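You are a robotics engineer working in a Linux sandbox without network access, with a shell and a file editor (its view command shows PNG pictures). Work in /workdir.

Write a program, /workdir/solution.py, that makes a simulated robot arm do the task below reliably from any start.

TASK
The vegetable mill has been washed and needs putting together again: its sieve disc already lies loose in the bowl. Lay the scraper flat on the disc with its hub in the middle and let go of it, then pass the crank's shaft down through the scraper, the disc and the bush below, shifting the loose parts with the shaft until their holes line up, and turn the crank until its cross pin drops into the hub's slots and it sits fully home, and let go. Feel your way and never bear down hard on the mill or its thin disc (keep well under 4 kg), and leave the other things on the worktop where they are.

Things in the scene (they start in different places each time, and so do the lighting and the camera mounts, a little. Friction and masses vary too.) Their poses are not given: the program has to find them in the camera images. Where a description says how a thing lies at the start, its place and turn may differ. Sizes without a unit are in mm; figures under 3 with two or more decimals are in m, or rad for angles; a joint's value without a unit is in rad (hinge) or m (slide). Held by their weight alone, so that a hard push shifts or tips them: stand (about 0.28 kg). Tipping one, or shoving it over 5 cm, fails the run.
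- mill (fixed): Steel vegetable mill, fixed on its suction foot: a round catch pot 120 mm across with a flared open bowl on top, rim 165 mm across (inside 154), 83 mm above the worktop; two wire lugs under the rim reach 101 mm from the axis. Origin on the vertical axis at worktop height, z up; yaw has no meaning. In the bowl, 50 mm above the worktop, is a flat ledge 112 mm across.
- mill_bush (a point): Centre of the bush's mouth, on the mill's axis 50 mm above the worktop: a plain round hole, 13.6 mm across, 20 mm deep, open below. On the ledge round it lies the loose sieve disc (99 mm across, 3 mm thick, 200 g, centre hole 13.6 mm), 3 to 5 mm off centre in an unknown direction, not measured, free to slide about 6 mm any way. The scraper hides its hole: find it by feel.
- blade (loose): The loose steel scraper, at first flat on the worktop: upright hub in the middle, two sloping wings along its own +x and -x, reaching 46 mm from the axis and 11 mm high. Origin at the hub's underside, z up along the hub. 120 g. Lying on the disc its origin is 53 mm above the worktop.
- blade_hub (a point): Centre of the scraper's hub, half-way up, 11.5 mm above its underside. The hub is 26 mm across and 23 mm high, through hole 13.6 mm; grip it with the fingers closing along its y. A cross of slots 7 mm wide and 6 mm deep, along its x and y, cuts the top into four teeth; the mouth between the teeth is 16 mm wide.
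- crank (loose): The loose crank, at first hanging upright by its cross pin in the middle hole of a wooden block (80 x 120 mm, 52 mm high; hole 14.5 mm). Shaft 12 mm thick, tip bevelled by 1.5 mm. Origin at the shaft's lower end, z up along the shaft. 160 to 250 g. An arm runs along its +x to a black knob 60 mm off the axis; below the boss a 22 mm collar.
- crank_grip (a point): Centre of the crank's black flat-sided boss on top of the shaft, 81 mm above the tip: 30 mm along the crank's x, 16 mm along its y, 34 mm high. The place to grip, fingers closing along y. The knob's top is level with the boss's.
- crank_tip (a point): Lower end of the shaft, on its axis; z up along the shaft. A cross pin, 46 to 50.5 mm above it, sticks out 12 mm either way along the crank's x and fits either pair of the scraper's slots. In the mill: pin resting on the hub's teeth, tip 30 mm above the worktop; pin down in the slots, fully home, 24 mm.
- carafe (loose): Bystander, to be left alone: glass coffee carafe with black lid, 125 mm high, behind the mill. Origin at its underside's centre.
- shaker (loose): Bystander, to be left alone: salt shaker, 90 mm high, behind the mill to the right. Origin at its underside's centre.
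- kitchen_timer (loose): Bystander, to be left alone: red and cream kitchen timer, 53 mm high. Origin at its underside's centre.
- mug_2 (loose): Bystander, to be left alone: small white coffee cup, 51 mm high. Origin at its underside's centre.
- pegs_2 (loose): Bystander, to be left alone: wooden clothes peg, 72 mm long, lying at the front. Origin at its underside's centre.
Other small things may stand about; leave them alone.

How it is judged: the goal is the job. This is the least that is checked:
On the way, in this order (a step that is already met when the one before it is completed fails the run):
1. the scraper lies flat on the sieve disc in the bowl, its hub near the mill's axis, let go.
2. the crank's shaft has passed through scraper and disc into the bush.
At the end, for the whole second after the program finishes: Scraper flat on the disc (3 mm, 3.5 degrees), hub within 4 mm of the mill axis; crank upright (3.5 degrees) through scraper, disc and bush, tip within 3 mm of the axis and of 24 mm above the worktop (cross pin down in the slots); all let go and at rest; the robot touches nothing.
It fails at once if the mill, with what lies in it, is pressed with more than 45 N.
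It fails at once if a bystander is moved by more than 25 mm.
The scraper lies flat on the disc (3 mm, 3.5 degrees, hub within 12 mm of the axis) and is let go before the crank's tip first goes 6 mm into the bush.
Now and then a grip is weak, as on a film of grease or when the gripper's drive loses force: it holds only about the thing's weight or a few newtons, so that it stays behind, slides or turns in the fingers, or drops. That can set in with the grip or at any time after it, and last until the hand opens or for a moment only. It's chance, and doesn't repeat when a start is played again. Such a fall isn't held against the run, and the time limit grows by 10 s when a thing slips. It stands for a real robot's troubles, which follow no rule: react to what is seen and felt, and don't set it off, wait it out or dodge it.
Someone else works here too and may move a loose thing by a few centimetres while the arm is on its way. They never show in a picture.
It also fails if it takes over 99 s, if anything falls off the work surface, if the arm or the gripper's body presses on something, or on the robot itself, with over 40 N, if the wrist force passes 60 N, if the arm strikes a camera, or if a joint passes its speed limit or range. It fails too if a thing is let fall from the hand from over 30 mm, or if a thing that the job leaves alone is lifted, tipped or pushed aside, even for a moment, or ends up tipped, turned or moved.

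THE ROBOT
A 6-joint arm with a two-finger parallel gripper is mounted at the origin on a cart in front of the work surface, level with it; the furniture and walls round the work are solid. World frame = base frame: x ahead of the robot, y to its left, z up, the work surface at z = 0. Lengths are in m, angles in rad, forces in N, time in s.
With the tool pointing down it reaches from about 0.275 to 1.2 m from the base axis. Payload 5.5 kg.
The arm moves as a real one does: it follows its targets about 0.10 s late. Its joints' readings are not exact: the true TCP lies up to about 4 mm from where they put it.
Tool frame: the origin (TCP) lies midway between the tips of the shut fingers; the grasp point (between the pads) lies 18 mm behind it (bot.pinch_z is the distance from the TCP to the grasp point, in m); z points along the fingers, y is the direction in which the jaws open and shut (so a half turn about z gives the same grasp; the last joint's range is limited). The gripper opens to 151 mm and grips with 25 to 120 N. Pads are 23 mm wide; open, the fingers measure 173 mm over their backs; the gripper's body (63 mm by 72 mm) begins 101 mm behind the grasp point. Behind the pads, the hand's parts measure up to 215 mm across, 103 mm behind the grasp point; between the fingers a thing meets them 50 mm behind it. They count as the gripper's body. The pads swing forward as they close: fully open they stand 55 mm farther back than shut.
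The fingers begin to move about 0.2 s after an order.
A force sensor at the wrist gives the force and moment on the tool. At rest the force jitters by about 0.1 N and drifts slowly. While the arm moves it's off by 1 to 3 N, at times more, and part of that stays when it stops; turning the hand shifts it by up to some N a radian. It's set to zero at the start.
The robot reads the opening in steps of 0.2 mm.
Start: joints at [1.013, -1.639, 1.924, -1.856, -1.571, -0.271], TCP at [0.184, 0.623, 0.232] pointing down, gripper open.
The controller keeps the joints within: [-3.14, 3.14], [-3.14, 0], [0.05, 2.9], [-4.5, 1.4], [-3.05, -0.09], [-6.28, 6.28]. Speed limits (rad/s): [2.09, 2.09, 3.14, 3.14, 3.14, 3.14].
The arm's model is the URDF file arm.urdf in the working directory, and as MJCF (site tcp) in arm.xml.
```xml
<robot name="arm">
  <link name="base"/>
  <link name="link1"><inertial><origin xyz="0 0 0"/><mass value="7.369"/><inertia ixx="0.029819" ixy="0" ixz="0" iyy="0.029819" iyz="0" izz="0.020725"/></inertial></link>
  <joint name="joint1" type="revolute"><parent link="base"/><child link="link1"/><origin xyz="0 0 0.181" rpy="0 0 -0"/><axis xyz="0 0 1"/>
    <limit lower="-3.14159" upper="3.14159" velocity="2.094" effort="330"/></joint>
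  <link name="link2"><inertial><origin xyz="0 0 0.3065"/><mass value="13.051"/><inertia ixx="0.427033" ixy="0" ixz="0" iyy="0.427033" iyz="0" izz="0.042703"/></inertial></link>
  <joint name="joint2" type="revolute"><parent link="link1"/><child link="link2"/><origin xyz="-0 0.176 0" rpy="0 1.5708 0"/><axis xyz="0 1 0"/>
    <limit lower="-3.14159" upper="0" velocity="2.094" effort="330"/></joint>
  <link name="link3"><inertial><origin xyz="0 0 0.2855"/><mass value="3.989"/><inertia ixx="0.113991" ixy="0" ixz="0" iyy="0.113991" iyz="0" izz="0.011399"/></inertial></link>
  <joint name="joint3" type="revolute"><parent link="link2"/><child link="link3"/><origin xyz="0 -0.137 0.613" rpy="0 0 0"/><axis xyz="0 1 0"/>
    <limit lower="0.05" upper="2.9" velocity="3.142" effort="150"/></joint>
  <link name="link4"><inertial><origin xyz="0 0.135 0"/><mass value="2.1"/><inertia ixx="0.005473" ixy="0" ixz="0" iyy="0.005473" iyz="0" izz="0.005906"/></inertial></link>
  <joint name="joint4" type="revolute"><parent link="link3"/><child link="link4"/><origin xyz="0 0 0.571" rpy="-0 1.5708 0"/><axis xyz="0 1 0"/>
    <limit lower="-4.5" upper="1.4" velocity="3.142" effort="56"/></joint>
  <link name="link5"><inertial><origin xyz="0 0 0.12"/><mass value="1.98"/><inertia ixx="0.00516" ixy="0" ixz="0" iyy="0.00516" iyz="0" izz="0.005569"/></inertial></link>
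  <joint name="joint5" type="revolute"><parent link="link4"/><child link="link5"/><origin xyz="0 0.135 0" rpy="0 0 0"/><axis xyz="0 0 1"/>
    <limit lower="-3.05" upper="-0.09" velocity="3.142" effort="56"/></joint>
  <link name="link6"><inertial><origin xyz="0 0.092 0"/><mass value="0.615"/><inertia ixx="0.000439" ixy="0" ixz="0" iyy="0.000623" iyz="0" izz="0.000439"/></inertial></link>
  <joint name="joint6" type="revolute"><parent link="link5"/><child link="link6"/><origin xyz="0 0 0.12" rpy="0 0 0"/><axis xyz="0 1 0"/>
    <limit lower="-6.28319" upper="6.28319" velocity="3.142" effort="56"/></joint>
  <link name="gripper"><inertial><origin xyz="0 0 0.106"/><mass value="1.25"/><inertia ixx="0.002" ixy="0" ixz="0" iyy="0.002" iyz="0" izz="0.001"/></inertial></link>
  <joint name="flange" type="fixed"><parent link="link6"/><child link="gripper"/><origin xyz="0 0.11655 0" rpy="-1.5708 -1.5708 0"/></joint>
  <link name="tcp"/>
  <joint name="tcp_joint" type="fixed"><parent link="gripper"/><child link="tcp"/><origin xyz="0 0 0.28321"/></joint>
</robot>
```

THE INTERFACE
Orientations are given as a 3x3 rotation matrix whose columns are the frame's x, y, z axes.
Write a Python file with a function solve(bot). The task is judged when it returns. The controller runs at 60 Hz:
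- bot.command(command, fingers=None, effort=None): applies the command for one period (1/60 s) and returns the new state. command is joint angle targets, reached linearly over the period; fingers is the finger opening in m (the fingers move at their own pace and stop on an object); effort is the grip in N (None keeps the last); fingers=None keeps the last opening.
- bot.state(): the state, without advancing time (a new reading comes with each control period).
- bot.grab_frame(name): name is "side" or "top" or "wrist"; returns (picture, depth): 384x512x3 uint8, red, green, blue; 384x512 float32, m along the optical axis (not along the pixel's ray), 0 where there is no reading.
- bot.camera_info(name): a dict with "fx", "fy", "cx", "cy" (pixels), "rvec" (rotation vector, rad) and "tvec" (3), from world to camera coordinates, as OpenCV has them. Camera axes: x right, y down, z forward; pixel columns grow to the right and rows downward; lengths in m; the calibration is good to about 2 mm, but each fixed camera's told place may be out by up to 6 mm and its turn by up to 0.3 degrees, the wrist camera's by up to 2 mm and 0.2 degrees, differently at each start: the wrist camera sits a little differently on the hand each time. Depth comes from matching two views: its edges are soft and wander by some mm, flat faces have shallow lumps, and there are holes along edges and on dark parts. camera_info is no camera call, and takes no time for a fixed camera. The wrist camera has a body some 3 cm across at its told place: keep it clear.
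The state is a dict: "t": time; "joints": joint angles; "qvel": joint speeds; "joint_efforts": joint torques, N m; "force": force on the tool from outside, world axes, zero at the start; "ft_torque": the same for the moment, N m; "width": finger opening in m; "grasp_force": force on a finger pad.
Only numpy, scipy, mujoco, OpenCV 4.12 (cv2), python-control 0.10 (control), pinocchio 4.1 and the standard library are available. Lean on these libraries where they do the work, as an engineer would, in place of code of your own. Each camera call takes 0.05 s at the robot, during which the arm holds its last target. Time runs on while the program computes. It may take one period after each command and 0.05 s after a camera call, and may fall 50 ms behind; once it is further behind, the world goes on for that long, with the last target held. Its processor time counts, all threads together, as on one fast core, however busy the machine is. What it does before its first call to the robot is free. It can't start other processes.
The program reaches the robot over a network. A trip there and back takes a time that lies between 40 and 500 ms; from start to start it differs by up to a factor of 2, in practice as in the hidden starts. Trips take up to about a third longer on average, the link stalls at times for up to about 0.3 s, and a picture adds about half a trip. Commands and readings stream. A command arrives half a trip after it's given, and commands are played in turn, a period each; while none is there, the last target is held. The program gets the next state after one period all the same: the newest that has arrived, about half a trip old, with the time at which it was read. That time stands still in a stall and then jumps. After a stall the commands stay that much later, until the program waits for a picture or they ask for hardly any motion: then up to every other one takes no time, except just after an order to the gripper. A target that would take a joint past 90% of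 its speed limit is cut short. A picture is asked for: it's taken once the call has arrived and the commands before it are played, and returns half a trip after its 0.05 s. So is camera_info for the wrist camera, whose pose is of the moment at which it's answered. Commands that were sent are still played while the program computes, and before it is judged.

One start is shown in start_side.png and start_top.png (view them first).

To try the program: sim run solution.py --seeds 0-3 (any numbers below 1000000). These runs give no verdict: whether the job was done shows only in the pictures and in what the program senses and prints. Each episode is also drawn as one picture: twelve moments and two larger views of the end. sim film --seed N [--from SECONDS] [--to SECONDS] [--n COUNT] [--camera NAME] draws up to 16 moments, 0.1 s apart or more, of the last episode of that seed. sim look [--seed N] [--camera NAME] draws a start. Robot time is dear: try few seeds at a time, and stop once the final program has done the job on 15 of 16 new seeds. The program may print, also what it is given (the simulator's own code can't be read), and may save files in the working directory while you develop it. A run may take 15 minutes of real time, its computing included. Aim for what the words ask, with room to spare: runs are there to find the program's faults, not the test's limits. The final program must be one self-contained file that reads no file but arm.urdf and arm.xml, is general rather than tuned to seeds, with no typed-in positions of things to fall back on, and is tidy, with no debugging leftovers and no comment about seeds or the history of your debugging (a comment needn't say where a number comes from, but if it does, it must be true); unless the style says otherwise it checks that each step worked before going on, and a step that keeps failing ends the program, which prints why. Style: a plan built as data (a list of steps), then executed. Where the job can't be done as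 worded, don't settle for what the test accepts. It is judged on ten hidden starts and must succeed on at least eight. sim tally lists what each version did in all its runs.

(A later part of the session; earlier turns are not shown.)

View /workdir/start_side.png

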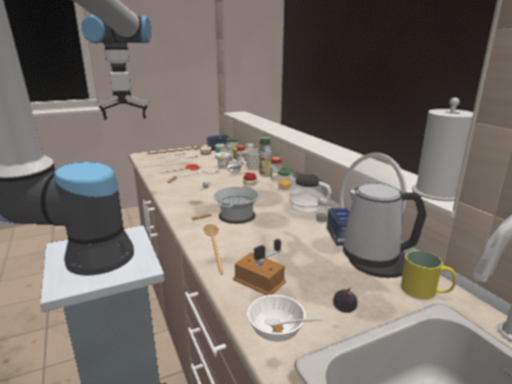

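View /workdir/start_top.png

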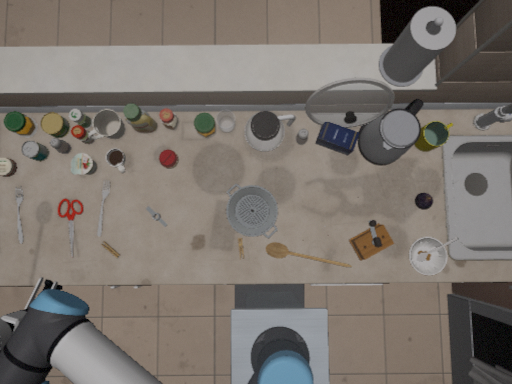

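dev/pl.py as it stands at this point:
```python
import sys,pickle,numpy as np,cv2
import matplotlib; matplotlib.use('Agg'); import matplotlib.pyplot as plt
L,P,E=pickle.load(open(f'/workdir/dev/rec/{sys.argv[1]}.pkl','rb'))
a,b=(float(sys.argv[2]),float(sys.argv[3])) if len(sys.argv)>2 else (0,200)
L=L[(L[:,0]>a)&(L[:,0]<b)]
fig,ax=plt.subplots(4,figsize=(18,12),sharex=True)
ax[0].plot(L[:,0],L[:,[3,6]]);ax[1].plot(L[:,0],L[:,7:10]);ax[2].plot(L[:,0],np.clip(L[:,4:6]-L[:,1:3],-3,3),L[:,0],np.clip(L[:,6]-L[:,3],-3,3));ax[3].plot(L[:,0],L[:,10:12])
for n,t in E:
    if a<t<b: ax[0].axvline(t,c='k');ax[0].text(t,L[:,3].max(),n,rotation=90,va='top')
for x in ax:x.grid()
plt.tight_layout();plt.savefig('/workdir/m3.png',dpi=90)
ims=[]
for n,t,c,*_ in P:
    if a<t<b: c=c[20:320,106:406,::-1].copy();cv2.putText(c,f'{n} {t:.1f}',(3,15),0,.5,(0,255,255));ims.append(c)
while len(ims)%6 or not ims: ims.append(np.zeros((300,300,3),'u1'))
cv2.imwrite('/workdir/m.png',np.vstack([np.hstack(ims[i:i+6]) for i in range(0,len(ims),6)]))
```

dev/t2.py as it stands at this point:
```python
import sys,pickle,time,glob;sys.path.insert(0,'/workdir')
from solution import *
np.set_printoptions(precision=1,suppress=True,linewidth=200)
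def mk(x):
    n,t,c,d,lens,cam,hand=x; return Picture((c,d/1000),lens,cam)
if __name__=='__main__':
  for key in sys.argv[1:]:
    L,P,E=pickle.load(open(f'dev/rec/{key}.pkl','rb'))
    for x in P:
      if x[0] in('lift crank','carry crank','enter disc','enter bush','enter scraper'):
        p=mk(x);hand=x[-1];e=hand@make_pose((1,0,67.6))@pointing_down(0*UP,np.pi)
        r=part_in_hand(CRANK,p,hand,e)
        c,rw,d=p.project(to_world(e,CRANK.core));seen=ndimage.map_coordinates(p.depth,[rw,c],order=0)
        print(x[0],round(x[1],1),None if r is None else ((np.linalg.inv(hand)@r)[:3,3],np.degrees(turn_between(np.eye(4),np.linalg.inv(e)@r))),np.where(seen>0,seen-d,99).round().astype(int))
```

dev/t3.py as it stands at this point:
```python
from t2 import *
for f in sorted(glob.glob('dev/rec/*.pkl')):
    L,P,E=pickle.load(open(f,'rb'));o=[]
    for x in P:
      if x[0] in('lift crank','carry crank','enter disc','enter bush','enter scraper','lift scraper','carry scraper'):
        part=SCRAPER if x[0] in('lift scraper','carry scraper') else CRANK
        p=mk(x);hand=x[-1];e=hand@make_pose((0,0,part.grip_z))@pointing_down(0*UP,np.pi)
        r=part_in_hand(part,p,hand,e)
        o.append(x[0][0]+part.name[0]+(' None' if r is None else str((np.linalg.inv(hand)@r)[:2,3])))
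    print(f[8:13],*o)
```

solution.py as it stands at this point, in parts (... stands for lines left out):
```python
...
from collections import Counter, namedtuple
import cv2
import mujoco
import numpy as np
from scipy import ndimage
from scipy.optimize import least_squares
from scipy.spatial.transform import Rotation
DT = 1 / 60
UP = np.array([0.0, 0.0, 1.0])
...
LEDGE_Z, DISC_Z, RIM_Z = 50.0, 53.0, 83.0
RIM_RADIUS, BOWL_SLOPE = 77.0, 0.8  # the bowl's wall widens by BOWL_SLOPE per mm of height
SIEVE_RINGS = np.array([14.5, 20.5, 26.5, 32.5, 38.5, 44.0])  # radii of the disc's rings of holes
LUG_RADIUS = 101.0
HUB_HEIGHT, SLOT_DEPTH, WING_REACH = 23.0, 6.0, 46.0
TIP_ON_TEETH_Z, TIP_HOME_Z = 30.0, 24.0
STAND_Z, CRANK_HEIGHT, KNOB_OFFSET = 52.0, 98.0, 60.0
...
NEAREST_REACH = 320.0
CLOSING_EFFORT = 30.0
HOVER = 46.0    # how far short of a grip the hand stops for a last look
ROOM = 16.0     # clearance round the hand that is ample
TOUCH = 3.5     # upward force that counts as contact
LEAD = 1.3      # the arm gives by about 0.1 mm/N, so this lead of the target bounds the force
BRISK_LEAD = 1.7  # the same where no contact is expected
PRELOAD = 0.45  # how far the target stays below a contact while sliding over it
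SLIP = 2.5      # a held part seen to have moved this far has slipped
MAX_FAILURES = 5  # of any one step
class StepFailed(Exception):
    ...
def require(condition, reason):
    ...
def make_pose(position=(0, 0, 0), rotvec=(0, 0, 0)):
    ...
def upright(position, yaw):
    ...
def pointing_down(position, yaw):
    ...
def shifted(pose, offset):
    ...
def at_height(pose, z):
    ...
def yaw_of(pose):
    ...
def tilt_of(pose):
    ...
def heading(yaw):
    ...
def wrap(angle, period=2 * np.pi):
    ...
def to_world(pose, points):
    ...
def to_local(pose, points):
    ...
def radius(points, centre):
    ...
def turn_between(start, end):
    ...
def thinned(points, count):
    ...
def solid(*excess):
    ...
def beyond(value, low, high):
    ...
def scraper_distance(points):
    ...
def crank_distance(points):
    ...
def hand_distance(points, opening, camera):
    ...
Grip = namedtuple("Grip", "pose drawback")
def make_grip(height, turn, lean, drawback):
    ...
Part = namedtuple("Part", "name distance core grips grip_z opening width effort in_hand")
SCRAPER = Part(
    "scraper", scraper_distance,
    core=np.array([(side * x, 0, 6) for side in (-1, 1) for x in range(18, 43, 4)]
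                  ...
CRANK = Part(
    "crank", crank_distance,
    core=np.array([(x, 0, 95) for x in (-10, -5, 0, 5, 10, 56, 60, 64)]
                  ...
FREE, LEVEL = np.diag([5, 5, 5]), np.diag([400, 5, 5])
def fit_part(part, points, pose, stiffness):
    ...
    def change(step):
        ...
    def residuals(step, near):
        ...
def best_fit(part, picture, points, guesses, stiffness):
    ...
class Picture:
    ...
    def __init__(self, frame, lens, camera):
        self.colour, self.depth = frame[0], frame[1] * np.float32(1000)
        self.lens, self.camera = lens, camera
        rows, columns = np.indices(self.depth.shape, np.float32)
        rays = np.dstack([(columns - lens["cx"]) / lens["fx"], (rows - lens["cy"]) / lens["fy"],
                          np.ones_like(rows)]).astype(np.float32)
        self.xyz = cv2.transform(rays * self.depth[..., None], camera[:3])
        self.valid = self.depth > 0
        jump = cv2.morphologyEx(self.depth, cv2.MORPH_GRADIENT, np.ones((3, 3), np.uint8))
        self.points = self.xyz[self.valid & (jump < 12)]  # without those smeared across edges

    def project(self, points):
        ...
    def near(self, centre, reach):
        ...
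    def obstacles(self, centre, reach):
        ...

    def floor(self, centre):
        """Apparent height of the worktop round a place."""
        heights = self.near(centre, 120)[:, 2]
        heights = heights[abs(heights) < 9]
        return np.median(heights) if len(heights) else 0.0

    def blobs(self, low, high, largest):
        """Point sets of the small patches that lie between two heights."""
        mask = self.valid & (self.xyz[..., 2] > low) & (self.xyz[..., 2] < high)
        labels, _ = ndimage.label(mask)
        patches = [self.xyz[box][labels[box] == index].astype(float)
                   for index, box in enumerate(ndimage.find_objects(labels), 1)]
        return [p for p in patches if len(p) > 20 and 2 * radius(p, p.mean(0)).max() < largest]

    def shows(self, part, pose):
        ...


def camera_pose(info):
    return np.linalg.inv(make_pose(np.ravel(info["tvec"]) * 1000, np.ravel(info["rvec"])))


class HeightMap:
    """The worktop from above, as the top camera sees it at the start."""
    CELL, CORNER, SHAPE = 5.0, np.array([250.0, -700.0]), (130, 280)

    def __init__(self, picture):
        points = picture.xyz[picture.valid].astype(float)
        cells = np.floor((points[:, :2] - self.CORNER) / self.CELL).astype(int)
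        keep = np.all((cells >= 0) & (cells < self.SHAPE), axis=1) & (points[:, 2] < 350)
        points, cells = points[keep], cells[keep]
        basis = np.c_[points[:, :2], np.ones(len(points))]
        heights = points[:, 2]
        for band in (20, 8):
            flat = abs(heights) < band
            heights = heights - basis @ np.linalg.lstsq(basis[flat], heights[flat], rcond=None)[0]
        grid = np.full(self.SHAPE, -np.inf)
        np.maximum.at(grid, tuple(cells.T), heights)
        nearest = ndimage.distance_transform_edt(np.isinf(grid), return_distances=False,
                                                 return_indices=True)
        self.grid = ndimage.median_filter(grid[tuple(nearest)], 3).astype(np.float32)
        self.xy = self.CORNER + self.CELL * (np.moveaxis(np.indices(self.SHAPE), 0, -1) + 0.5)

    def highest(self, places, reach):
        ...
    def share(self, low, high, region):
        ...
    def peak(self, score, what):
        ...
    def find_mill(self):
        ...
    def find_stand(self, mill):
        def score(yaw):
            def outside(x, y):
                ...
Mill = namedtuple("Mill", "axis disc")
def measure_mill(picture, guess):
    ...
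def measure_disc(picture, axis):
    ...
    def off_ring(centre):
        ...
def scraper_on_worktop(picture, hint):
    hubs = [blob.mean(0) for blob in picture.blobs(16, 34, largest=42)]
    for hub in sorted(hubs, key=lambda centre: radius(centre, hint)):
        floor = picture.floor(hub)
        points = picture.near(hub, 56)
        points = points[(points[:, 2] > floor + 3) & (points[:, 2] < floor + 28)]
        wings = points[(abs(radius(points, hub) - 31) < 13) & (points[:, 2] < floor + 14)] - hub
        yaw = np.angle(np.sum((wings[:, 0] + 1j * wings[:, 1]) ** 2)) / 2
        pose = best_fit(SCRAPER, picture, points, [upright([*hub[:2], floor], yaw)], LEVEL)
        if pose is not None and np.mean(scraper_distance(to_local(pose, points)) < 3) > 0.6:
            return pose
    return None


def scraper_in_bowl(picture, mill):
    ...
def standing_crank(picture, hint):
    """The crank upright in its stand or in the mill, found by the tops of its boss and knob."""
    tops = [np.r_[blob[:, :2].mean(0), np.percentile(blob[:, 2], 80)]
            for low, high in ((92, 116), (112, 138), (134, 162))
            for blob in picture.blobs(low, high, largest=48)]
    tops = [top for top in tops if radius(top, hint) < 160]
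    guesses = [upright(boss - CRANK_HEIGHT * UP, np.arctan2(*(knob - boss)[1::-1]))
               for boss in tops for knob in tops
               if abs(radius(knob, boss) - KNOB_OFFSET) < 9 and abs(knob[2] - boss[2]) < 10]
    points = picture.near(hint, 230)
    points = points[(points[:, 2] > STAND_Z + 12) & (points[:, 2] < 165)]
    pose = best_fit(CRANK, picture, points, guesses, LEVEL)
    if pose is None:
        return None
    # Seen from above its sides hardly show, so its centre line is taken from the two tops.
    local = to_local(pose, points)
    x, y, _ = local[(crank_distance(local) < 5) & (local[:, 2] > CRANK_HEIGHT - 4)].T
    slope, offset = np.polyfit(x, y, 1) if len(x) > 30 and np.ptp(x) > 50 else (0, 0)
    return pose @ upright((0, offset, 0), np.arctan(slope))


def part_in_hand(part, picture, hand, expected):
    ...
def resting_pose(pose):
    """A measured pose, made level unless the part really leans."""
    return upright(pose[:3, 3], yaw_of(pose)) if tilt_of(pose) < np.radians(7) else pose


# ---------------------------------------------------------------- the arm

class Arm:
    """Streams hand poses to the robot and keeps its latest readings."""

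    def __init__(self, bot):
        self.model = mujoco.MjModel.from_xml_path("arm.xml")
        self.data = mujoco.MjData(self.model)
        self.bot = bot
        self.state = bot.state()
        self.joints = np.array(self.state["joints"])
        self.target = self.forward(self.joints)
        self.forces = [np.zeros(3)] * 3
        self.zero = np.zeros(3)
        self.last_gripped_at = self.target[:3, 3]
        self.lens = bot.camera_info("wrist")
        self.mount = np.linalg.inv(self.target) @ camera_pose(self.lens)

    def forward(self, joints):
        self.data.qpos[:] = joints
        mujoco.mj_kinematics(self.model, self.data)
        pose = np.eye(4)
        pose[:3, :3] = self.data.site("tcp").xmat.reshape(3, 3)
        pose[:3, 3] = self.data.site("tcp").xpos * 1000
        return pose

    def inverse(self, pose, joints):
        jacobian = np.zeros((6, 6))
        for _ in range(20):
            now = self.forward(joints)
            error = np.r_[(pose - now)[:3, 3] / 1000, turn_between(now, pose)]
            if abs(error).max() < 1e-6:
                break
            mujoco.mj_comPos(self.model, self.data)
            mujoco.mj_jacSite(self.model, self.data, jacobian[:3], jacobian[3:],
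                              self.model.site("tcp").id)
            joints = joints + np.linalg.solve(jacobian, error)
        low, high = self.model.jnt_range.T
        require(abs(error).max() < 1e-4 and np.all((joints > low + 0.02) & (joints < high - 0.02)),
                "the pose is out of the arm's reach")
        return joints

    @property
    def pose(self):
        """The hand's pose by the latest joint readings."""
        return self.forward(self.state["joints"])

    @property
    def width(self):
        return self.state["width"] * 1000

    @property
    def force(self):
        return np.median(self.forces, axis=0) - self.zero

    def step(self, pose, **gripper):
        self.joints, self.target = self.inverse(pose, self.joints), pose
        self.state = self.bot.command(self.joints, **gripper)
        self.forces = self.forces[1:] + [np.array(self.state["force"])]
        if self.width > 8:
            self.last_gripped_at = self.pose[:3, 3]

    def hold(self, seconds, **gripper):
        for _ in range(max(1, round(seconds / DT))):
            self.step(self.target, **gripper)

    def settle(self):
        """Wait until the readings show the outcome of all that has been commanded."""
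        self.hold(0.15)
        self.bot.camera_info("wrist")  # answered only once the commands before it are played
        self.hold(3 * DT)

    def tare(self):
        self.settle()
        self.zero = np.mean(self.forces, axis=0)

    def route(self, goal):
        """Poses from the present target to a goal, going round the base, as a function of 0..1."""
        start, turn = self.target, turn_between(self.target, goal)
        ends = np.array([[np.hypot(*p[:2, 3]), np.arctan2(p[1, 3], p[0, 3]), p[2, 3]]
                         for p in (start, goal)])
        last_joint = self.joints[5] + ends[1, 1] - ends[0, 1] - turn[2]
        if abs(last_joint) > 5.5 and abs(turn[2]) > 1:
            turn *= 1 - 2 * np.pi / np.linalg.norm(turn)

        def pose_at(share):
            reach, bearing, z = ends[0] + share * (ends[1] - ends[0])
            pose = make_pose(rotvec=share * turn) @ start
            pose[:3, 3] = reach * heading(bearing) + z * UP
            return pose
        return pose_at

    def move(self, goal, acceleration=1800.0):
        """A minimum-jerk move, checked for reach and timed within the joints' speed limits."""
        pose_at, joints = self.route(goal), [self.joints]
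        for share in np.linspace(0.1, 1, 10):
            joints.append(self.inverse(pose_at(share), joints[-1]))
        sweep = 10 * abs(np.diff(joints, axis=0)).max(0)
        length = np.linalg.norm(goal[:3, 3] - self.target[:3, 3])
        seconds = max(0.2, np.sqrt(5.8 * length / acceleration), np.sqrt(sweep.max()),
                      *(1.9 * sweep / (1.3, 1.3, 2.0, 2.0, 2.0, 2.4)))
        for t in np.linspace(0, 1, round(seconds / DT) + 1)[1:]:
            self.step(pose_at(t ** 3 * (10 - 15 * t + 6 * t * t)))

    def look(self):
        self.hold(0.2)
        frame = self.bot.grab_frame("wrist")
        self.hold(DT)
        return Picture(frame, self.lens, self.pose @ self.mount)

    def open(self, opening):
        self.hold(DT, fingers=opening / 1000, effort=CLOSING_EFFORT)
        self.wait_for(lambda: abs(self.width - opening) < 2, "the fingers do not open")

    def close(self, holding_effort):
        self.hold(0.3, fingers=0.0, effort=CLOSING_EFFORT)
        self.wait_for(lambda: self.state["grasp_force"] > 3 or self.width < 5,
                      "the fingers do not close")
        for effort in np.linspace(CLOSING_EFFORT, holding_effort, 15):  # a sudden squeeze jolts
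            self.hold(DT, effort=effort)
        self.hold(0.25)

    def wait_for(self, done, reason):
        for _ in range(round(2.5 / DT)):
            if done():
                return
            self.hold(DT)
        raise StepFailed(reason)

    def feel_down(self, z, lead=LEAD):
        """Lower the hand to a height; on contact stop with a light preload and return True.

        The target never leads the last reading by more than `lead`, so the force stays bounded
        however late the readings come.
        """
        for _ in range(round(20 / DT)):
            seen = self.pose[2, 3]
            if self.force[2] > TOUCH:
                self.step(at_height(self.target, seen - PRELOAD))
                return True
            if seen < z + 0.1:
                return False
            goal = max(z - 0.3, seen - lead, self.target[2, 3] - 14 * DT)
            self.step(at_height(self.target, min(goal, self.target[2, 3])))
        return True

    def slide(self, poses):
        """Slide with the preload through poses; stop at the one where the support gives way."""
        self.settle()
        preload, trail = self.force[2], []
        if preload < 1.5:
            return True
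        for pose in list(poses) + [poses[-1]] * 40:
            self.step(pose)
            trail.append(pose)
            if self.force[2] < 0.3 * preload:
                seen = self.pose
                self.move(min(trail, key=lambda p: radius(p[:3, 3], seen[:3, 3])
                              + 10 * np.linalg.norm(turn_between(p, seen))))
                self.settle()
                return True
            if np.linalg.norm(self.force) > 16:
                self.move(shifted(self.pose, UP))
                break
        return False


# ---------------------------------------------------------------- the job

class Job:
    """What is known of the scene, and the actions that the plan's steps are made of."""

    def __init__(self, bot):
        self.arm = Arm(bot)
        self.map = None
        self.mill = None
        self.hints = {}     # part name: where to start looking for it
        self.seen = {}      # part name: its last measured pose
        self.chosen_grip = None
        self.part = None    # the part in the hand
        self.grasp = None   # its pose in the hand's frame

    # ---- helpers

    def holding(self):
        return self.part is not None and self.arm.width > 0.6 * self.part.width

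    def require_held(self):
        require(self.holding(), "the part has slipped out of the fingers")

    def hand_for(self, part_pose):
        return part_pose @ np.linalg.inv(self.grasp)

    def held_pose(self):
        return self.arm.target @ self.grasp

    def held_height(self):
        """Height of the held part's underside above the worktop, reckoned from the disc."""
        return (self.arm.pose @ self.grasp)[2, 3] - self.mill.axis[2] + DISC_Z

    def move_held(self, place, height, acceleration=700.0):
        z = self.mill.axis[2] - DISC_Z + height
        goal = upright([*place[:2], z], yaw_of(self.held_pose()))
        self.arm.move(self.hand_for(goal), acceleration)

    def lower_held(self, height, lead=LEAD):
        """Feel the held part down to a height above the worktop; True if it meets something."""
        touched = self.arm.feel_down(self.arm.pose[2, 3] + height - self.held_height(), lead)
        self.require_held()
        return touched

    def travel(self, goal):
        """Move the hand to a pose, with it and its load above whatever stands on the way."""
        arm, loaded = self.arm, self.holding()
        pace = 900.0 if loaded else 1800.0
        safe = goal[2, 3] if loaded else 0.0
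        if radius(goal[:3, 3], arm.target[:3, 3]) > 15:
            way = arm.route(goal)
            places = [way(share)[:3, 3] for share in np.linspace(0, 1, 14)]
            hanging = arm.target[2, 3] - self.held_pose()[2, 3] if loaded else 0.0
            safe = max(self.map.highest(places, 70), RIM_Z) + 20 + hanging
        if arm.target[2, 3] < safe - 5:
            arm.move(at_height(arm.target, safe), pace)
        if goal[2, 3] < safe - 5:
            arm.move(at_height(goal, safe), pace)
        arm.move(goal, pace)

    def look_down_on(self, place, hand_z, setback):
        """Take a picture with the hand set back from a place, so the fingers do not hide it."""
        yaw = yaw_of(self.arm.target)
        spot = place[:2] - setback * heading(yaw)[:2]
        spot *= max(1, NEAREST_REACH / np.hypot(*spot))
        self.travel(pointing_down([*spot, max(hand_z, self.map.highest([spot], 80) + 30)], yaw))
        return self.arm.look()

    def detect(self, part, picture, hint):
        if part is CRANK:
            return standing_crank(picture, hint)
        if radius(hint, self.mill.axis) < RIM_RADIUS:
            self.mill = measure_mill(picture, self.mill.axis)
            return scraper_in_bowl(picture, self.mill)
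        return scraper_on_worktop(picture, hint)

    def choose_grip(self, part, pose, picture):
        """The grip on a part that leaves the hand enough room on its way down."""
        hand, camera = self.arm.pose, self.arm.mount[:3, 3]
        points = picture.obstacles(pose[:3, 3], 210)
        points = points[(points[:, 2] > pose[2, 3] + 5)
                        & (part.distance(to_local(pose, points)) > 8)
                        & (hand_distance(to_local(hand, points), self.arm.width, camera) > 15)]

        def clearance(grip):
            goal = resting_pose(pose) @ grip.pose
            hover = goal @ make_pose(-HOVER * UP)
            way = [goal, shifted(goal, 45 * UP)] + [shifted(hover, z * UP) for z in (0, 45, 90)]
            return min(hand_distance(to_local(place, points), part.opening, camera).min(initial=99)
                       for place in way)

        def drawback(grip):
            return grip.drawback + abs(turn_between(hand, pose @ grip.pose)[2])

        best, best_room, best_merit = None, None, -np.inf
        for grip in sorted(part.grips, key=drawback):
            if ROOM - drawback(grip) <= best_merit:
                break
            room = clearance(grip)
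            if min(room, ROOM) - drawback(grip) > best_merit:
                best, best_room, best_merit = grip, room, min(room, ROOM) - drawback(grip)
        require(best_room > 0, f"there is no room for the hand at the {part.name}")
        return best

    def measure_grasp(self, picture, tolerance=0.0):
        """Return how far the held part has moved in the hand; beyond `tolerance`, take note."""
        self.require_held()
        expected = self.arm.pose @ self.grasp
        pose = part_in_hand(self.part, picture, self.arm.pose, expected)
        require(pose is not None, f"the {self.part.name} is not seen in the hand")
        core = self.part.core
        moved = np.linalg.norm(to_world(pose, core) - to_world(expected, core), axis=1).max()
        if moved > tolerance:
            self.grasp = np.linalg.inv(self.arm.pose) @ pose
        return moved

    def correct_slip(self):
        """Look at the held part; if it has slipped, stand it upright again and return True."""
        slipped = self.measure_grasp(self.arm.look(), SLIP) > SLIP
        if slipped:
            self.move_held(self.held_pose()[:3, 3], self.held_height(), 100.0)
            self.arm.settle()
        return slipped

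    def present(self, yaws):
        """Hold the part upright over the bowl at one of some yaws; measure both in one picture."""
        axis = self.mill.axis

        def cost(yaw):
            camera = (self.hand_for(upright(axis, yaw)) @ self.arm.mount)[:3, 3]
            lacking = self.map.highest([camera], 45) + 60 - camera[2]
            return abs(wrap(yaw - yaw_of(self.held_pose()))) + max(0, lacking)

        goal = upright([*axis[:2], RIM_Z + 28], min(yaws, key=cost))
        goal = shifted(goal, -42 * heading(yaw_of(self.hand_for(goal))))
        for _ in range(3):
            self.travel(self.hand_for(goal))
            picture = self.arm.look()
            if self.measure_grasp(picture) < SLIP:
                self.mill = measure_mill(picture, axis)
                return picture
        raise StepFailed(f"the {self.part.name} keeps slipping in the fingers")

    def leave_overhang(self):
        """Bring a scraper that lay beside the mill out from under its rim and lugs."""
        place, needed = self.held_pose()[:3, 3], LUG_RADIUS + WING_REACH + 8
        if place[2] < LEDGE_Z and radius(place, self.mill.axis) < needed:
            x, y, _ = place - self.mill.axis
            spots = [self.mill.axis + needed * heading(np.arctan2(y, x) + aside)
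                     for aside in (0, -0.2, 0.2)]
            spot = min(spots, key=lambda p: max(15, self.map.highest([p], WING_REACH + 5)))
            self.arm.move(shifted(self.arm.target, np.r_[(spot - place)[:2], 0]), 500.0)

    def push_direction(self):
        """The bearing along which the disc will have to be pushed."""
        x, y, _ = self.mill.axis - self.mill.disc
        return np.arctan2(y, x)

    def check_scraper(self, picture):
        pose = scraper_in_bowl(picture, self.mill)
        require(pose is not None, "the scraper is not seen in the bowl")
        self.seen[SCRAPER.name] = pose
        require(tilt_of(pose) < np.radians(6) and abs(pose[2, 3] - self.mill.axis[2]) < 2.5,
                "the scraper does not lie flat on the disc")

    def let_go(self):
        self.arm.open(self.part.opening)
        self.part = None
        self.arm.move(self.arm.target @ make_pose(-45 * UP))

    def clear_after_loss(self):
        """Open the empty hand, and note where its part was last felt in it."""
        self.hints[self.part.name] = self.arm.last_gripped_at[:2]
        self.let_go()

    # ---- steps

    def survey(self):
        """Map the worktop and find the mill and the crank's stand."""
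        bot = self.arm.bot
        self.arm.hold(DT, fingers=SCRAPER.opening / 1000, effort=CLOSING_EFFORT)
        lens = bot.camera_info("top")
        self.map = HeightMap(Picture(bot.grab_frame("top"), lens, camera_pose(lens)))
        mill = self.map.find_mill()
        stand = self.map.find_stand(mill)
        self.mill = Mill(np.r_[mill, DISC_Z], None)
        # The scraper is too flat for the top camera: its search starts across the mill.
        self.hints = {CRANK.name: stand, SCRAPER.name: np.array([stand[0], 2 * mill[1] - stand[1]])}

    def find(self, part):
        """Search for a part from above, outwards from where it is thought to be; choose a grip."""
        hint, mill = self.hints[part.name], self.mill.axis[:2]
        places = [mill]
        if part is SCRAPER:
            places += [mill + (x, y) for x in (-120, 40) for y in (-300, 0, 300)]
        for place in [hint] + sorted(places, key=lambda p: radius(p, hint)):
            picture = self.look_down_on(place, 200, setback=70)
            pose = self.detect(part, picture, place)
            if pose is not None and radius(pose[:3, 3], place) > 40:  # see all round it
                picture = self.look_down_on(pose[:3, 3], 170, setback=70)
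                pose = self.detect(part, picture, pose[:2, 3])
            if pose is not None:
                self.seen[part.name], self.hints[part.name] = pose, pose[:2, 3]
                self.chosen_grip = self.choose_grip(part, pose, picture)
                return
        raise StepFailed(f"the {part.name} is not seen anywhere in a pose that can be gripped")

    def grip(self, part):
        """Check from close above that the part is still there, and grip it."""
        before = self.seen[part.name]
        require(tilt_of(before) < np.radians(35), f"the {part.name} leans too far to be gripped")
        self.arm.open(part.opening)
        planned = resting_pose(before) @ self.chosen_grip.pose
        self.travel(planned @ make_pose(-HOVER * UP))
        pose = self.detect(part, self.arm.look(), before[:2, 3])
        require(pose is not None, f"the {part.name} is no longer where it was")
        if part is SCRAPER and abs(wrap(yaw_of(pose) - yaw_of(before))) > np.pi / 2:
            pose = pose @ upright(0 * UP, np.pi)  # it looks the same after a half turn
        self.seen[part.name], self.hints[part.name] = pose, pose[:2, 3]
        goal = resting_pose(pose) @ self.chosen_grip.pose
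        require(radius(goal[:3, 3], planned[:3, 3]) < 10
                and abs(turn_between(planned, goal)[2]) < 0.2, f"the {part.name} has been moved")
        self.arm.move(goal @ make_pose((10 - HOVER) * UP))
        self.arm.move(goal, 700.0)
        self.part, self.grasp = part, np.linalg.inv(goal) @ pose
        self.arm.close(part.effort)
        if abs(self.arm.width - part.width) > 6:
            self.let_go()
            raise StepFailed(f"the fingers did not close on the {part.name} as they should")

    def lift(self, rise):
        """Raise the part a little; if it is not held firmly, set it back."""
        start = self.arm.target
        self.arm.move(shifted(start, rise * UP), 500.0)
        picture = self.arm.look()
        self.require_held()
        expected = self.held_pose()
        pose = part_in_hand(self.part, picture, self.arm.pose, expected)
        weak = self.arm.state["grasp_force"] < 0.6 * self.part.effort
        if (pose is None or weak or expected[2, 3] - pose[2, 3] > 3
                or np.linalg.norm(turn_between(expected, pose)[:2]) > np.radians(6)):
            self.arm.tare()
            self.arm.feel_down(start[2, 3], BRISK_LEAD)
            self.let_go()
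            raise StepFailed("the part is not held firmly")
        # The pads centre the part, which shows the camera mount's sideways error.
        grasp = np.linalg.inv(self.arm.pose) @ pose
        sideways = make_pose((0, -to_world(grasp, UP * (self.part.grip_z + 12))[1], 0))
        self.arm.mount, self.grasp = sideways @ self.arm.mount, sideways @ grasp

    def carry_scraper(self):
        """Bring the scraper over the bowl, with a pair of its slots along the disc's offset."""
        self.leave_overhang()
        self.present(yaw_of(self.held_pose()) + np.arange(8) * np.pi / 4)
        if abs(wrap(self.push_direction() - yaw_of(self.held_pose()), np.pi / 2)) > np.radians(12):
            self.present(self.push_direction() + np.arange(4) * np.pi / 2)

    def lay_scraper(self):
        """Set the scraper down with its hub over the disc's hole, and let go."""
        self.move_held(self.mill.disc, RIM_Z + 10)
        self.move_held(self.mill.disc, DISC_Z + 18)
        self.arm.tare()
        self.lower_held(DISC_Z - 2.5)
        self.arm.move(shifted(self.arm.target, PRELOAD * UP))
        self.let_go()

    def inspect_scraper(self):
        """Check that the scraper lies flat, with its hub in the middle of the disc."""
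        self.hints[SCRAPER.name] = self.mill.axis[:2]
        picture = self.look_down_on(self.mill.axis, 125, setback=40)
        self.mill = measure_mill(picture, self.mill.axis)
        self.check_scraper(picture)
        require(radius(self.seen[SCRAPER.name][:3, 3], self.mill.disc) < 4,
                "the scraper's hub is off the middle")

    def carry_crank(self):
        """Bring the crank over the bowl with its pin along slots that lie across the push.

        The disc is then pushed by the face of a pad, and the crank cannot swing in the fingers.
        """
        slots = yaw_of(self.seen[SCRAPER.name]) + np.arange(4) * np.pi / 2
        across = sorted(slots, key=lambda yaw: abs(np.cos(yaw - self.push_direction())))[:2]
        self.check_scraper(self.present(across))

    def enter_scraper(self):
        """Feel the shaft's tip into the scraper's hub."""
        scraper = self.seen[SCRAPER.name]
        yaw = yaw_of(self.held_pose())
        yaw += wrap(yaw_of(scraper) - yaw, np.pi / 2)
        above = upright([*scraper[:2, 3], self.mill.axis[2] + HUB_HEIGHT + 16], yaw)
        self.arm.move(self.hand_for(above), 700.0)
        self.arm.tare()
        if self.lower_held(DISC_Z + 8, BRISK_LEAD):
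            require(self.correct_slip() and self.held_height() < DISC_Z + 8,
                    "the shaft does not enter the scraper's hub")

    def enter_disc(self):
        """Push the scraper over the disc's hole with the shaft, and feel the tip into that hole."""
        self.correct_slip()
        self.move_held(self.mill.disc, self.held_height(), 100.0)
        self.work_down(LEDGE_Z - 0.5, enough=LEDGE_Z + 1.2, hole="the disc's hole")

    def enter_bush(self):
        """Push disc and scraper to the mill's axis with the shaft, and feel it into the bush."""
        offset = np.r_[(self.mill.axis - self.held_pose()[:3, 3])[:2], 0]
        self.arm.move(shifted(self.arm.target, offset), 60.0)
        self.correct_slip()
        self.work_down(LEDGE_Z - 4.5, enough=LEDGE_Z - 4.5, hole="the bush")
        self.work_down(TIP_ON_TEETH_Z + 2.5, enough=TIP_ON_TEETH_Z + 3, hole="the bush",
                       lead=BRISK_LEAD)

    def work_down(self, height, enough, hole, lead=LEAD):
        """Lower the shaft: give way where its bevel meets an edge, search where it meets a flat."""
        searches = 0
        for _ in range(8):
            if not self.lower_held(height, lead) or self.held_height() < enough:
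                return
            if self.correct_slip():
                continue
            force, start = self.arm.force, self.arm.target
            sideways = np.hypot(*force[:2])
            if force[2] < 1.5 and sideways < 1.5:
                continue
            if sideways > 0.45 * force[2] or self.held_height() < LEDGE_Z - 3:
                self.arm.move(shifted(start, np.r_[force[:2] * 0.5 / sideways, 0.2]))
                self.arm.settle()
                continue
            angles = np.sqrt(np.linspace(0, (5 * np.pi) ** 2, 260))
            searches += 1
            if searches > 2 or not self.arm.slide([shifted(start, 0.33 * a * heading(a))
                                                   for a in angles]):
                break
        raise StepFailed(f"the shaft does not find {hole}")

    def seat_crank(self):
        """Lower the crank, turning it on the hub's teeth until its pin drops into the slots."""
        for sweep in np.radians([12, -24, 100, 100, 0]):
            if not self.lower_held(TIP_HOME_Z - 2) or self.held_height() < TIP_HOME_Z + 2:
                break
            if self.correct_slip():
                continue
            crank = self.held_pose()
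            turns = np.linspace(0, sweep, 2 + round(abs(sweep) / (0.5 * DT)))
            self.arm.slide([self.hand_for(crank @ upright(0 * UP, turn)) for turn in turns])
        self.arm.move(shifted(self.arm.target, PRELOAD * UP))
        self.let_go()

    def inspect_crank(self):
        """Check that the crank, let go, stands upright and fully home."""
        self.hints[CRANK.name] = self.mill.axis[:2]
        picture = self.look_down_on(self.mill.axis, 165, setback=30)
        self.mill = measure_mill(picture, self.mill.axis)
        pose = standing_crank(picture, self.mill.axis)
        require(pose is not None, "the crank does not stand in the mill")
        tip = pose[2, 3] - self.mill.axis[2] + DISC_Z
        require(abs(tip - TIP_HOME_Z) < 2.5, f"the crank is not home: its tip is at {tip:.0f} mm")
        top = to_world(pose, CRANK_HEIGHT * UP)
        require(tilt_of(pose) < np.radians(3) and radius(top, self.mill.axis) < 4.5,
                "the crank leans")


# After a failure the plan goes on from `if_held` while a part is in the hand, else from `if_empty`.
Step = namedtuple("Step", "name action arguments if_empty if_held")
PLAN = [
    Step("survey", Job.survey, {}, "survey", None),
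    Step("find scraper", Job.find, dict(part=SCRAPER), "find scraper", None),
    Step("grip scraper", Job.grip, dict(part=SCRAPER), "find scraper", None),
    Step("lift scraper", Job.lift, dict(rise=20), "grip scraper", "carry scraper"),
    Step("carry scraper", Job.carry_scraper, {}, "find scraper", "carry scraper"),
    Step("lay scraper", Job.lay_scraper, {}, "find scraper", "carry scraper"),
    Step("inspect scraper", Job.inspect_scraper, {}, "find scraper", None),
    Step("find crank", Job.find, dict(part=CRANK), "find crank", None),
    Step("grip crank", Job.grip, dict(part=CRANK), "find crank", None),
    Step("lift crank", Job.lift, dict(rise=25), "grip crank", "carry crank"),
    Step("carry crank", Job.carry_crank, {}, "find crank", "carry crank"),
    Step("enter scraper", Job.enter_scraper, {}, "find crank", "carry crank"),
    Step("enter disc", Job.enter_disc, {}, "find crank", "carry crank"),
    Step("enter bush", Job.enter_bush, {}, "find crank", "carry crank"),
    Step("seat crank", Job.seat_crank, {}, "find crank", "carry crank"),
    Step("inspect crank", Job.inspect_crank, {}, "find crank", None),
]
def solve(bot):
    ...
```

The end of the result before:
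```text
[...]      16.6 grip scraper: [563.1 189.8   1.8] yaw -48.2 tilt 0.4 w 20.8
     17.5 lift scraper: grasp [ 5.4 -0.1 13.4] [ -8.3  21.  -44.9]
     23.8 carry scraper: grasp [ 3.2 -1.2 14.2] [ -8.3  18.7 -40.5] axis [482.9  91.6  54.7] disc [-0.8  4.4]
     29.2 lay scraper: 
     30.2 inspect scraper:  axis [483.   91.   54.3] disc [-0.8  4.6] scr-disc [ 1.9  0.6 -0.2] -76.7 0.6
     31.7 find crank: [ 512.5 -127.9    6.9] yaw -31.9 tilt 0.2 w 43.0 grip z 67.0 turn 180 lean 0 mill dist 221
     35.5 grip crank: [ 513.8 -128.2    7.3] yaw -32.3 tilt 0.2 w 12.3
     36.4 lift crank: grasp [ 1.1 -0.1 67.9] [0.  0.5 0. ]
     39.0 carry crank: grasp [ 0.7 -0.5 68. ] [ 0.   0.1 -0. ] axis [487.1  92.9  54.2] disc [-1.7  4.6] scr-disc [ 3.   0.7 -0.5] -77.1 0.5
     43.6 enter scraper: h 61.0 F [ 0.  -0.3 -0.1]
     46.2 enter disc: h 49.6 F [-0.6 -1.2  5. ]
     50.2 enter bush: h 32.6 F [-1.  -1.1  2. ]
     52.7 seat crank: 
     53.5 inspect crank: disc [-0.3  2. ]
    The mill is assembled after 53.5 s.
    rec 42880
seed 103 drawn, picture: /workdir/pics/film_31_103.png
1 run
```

```bash
cd /workdir; python3 dev/pl.py 42880 0 31
```

View /workdir/m.png

View /workdir/m3.png

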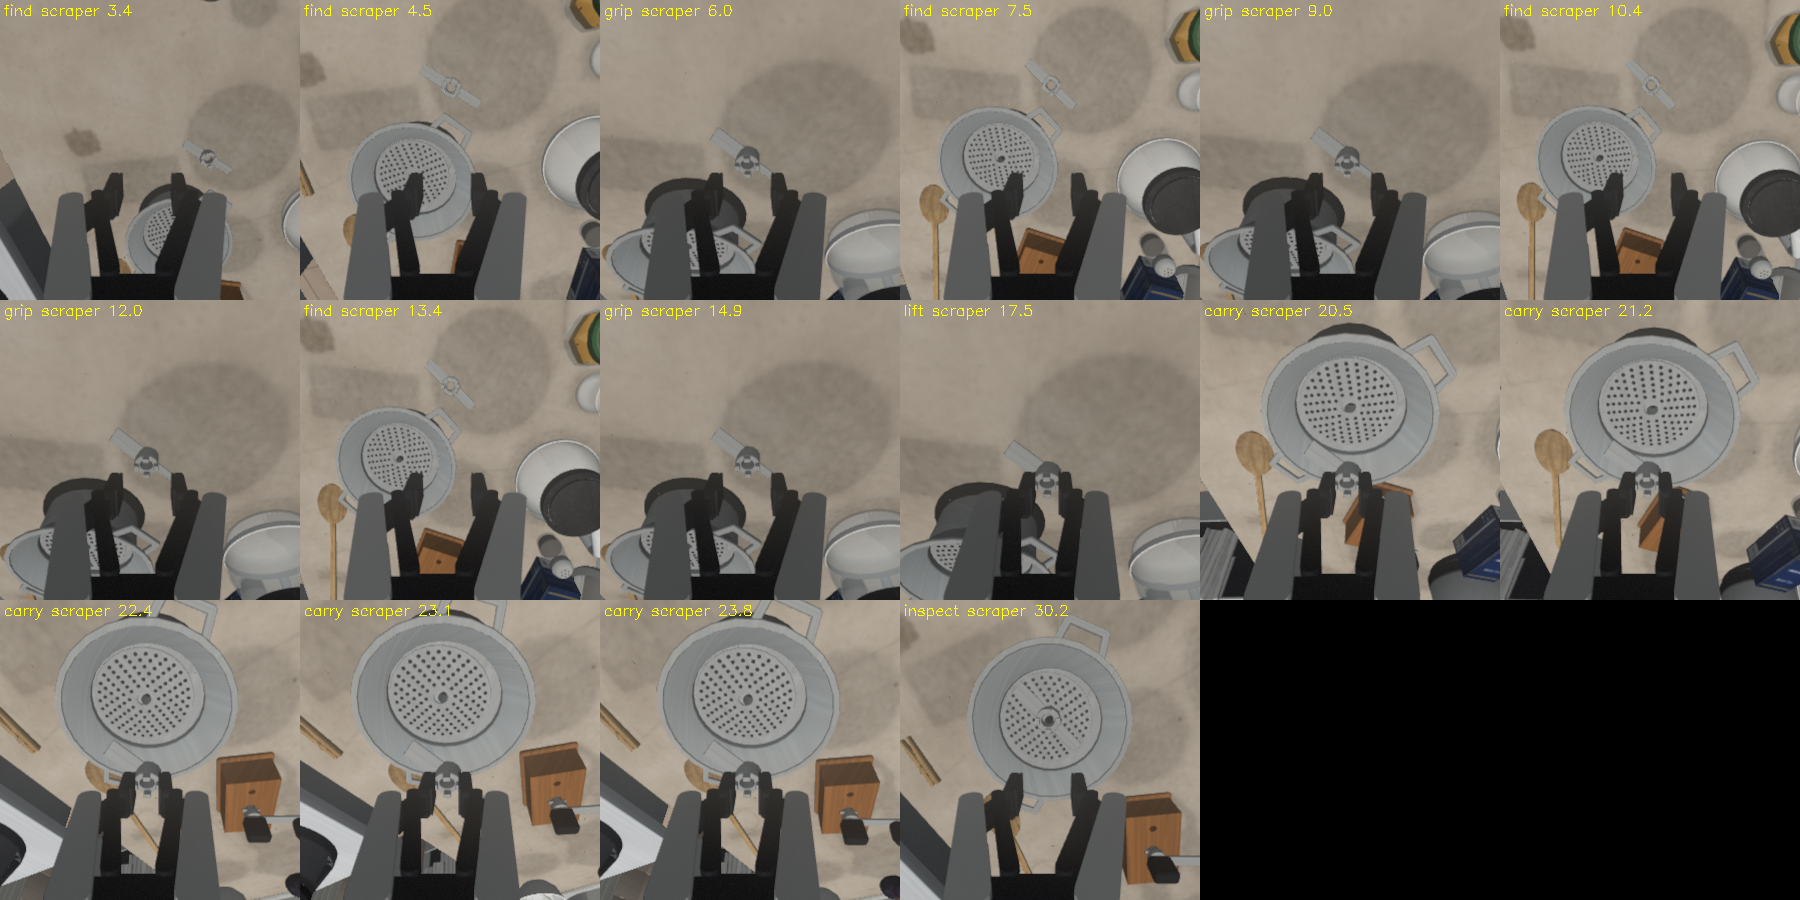

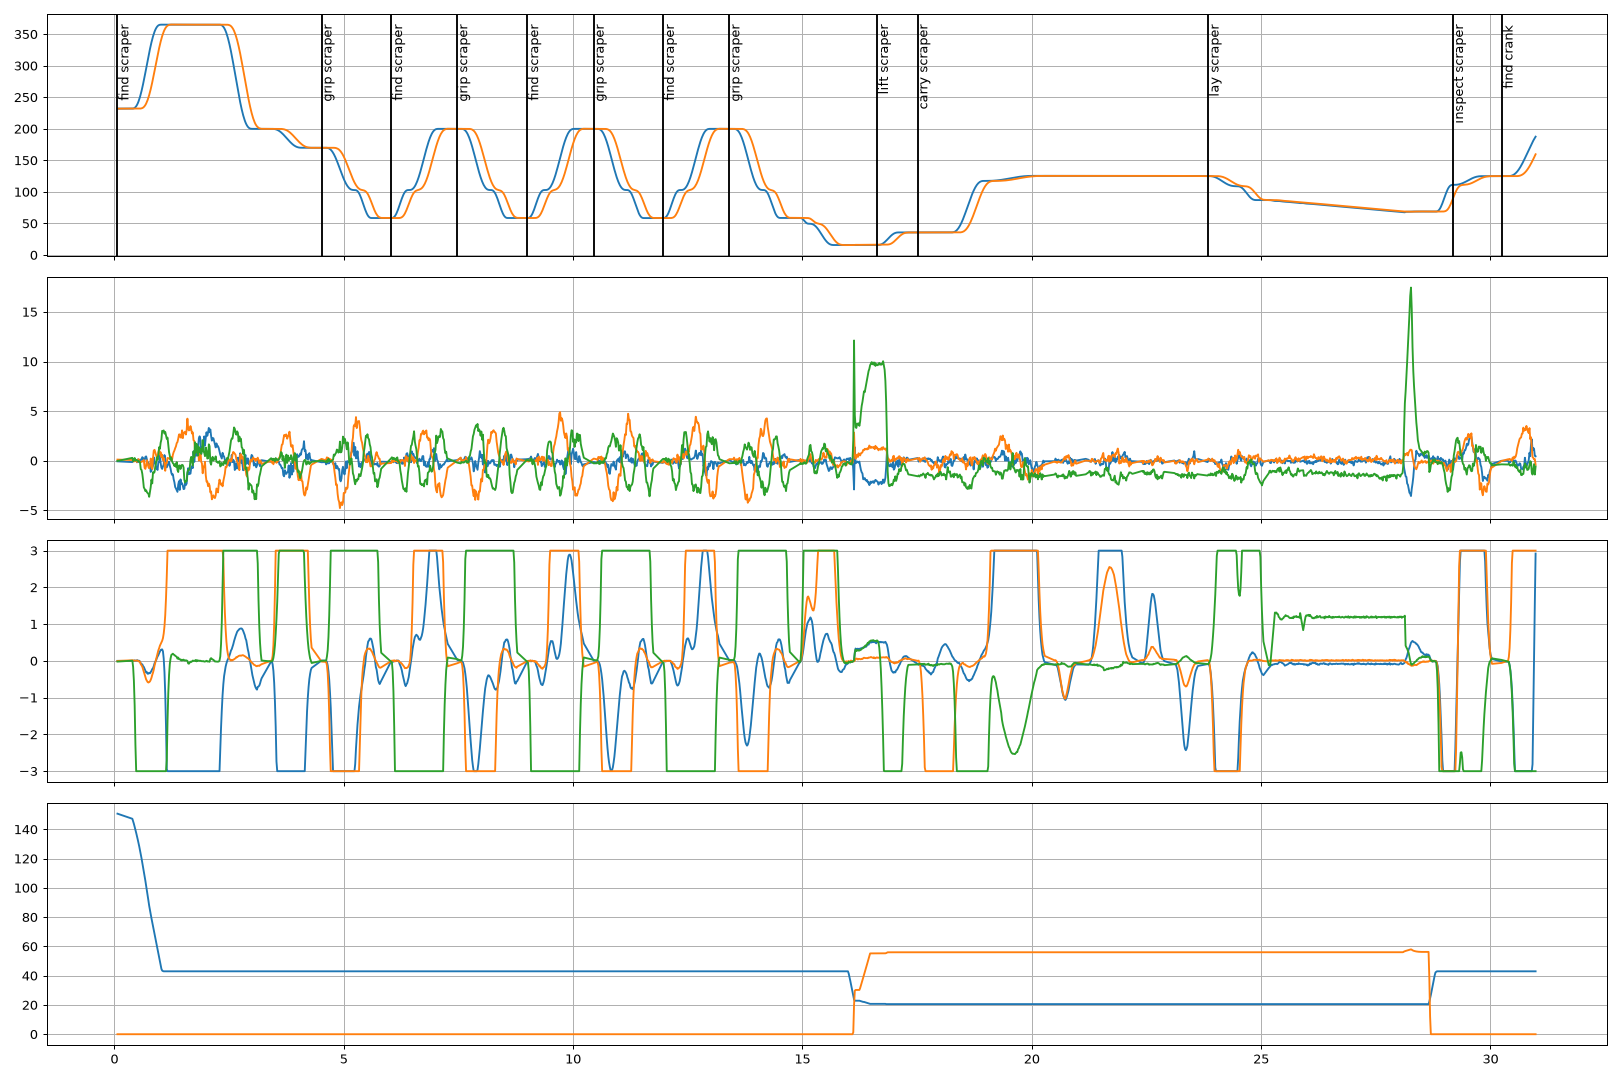

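```bash
cd /workdir; cat > dev/t5.py <<'E'
from t2 import *
L,P,E=pickle.load(open('dev/rec/42880.pkl','rb'))
for x in P:
  if x[0]=='grip scraper':
    p=mk(x);h=np.array([564,189.])
    print([(b.mean(0),round(2*radius(b,b.mean(0)).max())) for b in p.blobs(16,34,200) if radius(b.mean(0),h)<60], scraper_on_worktop(p,h) is not None)
n=ok=0
for f in sorted(glob.glob('dev/rec/*.pkl')):
    L,P,E=pickle.load(open(f,'rb'))
    print(f[8:13],[(x[0][0],scraper_on_worktop(mk(x),x[-1][:2,3]) is not None) for x in P if x[0] in('grip scraper','find scraper')][:9])
E
python3 dev/t5.py | head -4
python3 - <<'E'
s=open('/workdir/solution.py').read()
def rep(a,b,n=1):
    global s
    assert s.count(a)==n,a
    s=s.replace(a,b)
rep('''        self.points = self.xyz[self.valid & (jump < 12)]  # without those smeared across edges
''','''        self.smooth = self.valid & (jump < 12)  # without the pixels smeared across edges
        self.points = self.xyz[self.smooth]
''')
rep("    def blobs(self, low, high, largest):","    def blobs(self, usable, low, high, largest):")
rep("mask = self.valid & (self.xyz","mask = usable & (self.xyz")
rep("picture.blobs(low, high, largest=48)","picture.blobs(picture.valid, low, high, largest=48)")
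rep("    hubs = [blob.mean(0) for blob in picture.blobs(16, 34, largest=42)]\n","""    hubs = [blob.mean(0) for usable in (picture.valid, picture.smooth)
            for blob in picture.blobs(usable, 16, 34, largest=42)]
""")
rep('''        core = self.part.core
        moved = np.linalg.norm(to_world(pose, core) - to_world(expected, core), axis=1).max()
''','''        moved = np.linalg.norm(pose[:3, 3] - expected[:3, 3])
''')
rep('''    def __init__(self, picture):
        points = picture.xyz[picture.valid].astype(float)
''','''    def __init__(self, picture, hand):
        points = picture.xyz[picture.valid].astype(float)
        points = points[(radius(points, hand) > 200) | (points[:, 2] < hand[2] - 60)]
''')
rep('''        self.map = HeightMap(Picture(bot.grab_frame("top"), lens, camera_pose(lens)))
''','''        picture = Picture(bot.grab_frame("top"), lens, camera_pose(lens))
        self.map = HeightMap(picture, hand=self.arm.target[:3, 3])
''')
rep("as the top camera sees it at the start.","as the top camera sees it at the start, without the robot.")
open('/workdir/solution.py','w').write(s)
E
sed -i 's/p.blobs(16/p.blobs(p.smooth,16/' dev/t5.py; python3 dev/t5.py
```

```text
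[(array([563.6, 190.8,  19.9]), 42)] False
[(array([563.3, 190.8,  19.9]), 46)] False
[(array([563.3, 190.9,  20. ]), 43)] False
[(array([563.9, 191. ,  20. ]), 41)] True
[(array([563.7, 192.3,  19.9]), 27)] True
[(array([563.4, 192.2,  19.9]), 26)] True
[(array([563.4, 192.8,  20.1]), 29)] True
[(array([563.3, 192.5,  19.5]), 26)] True
09795 [('f', True), ('g', True)]
251.0 [('f', False), ('f', True), ('g', True), ('g', True)]
25480 [('f', True), ('g', True)]
26548 [('f', True), ('g', True)]
39581 [('f', True), ('g', True)]
42880 [('f', True), ('f', True), ('g', True), ('f', True), ('g', True), ('f', True), ('g', True), ('f', True), ('g', True)]
43766 [('f', False), ('f', True), ('g', True), ('g', True)]
49124 [('f', False), ('f', False), ('f', True), ('g', True), ('g', True)]
49193 [('f', False), ('f', True), ('g', True)]
56137 [('f', True), ('f', True), ('g', True), ('f', False), ('f', False), ('f', True), ('f', False), ('f', False), ('f', False)]
64359 [('f', True), ('g', True)]
66116 [('f', True), ('g', True)]
70976 [('f', True), ('g', True)]
75910 [('f', True), ('f', True), ('f', True), ('g', True), ('g', True)]
79710 [('f', True), ('g', True), ('f', True), ('g', True)]
83340 [('f', True), ('g', True)]
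```

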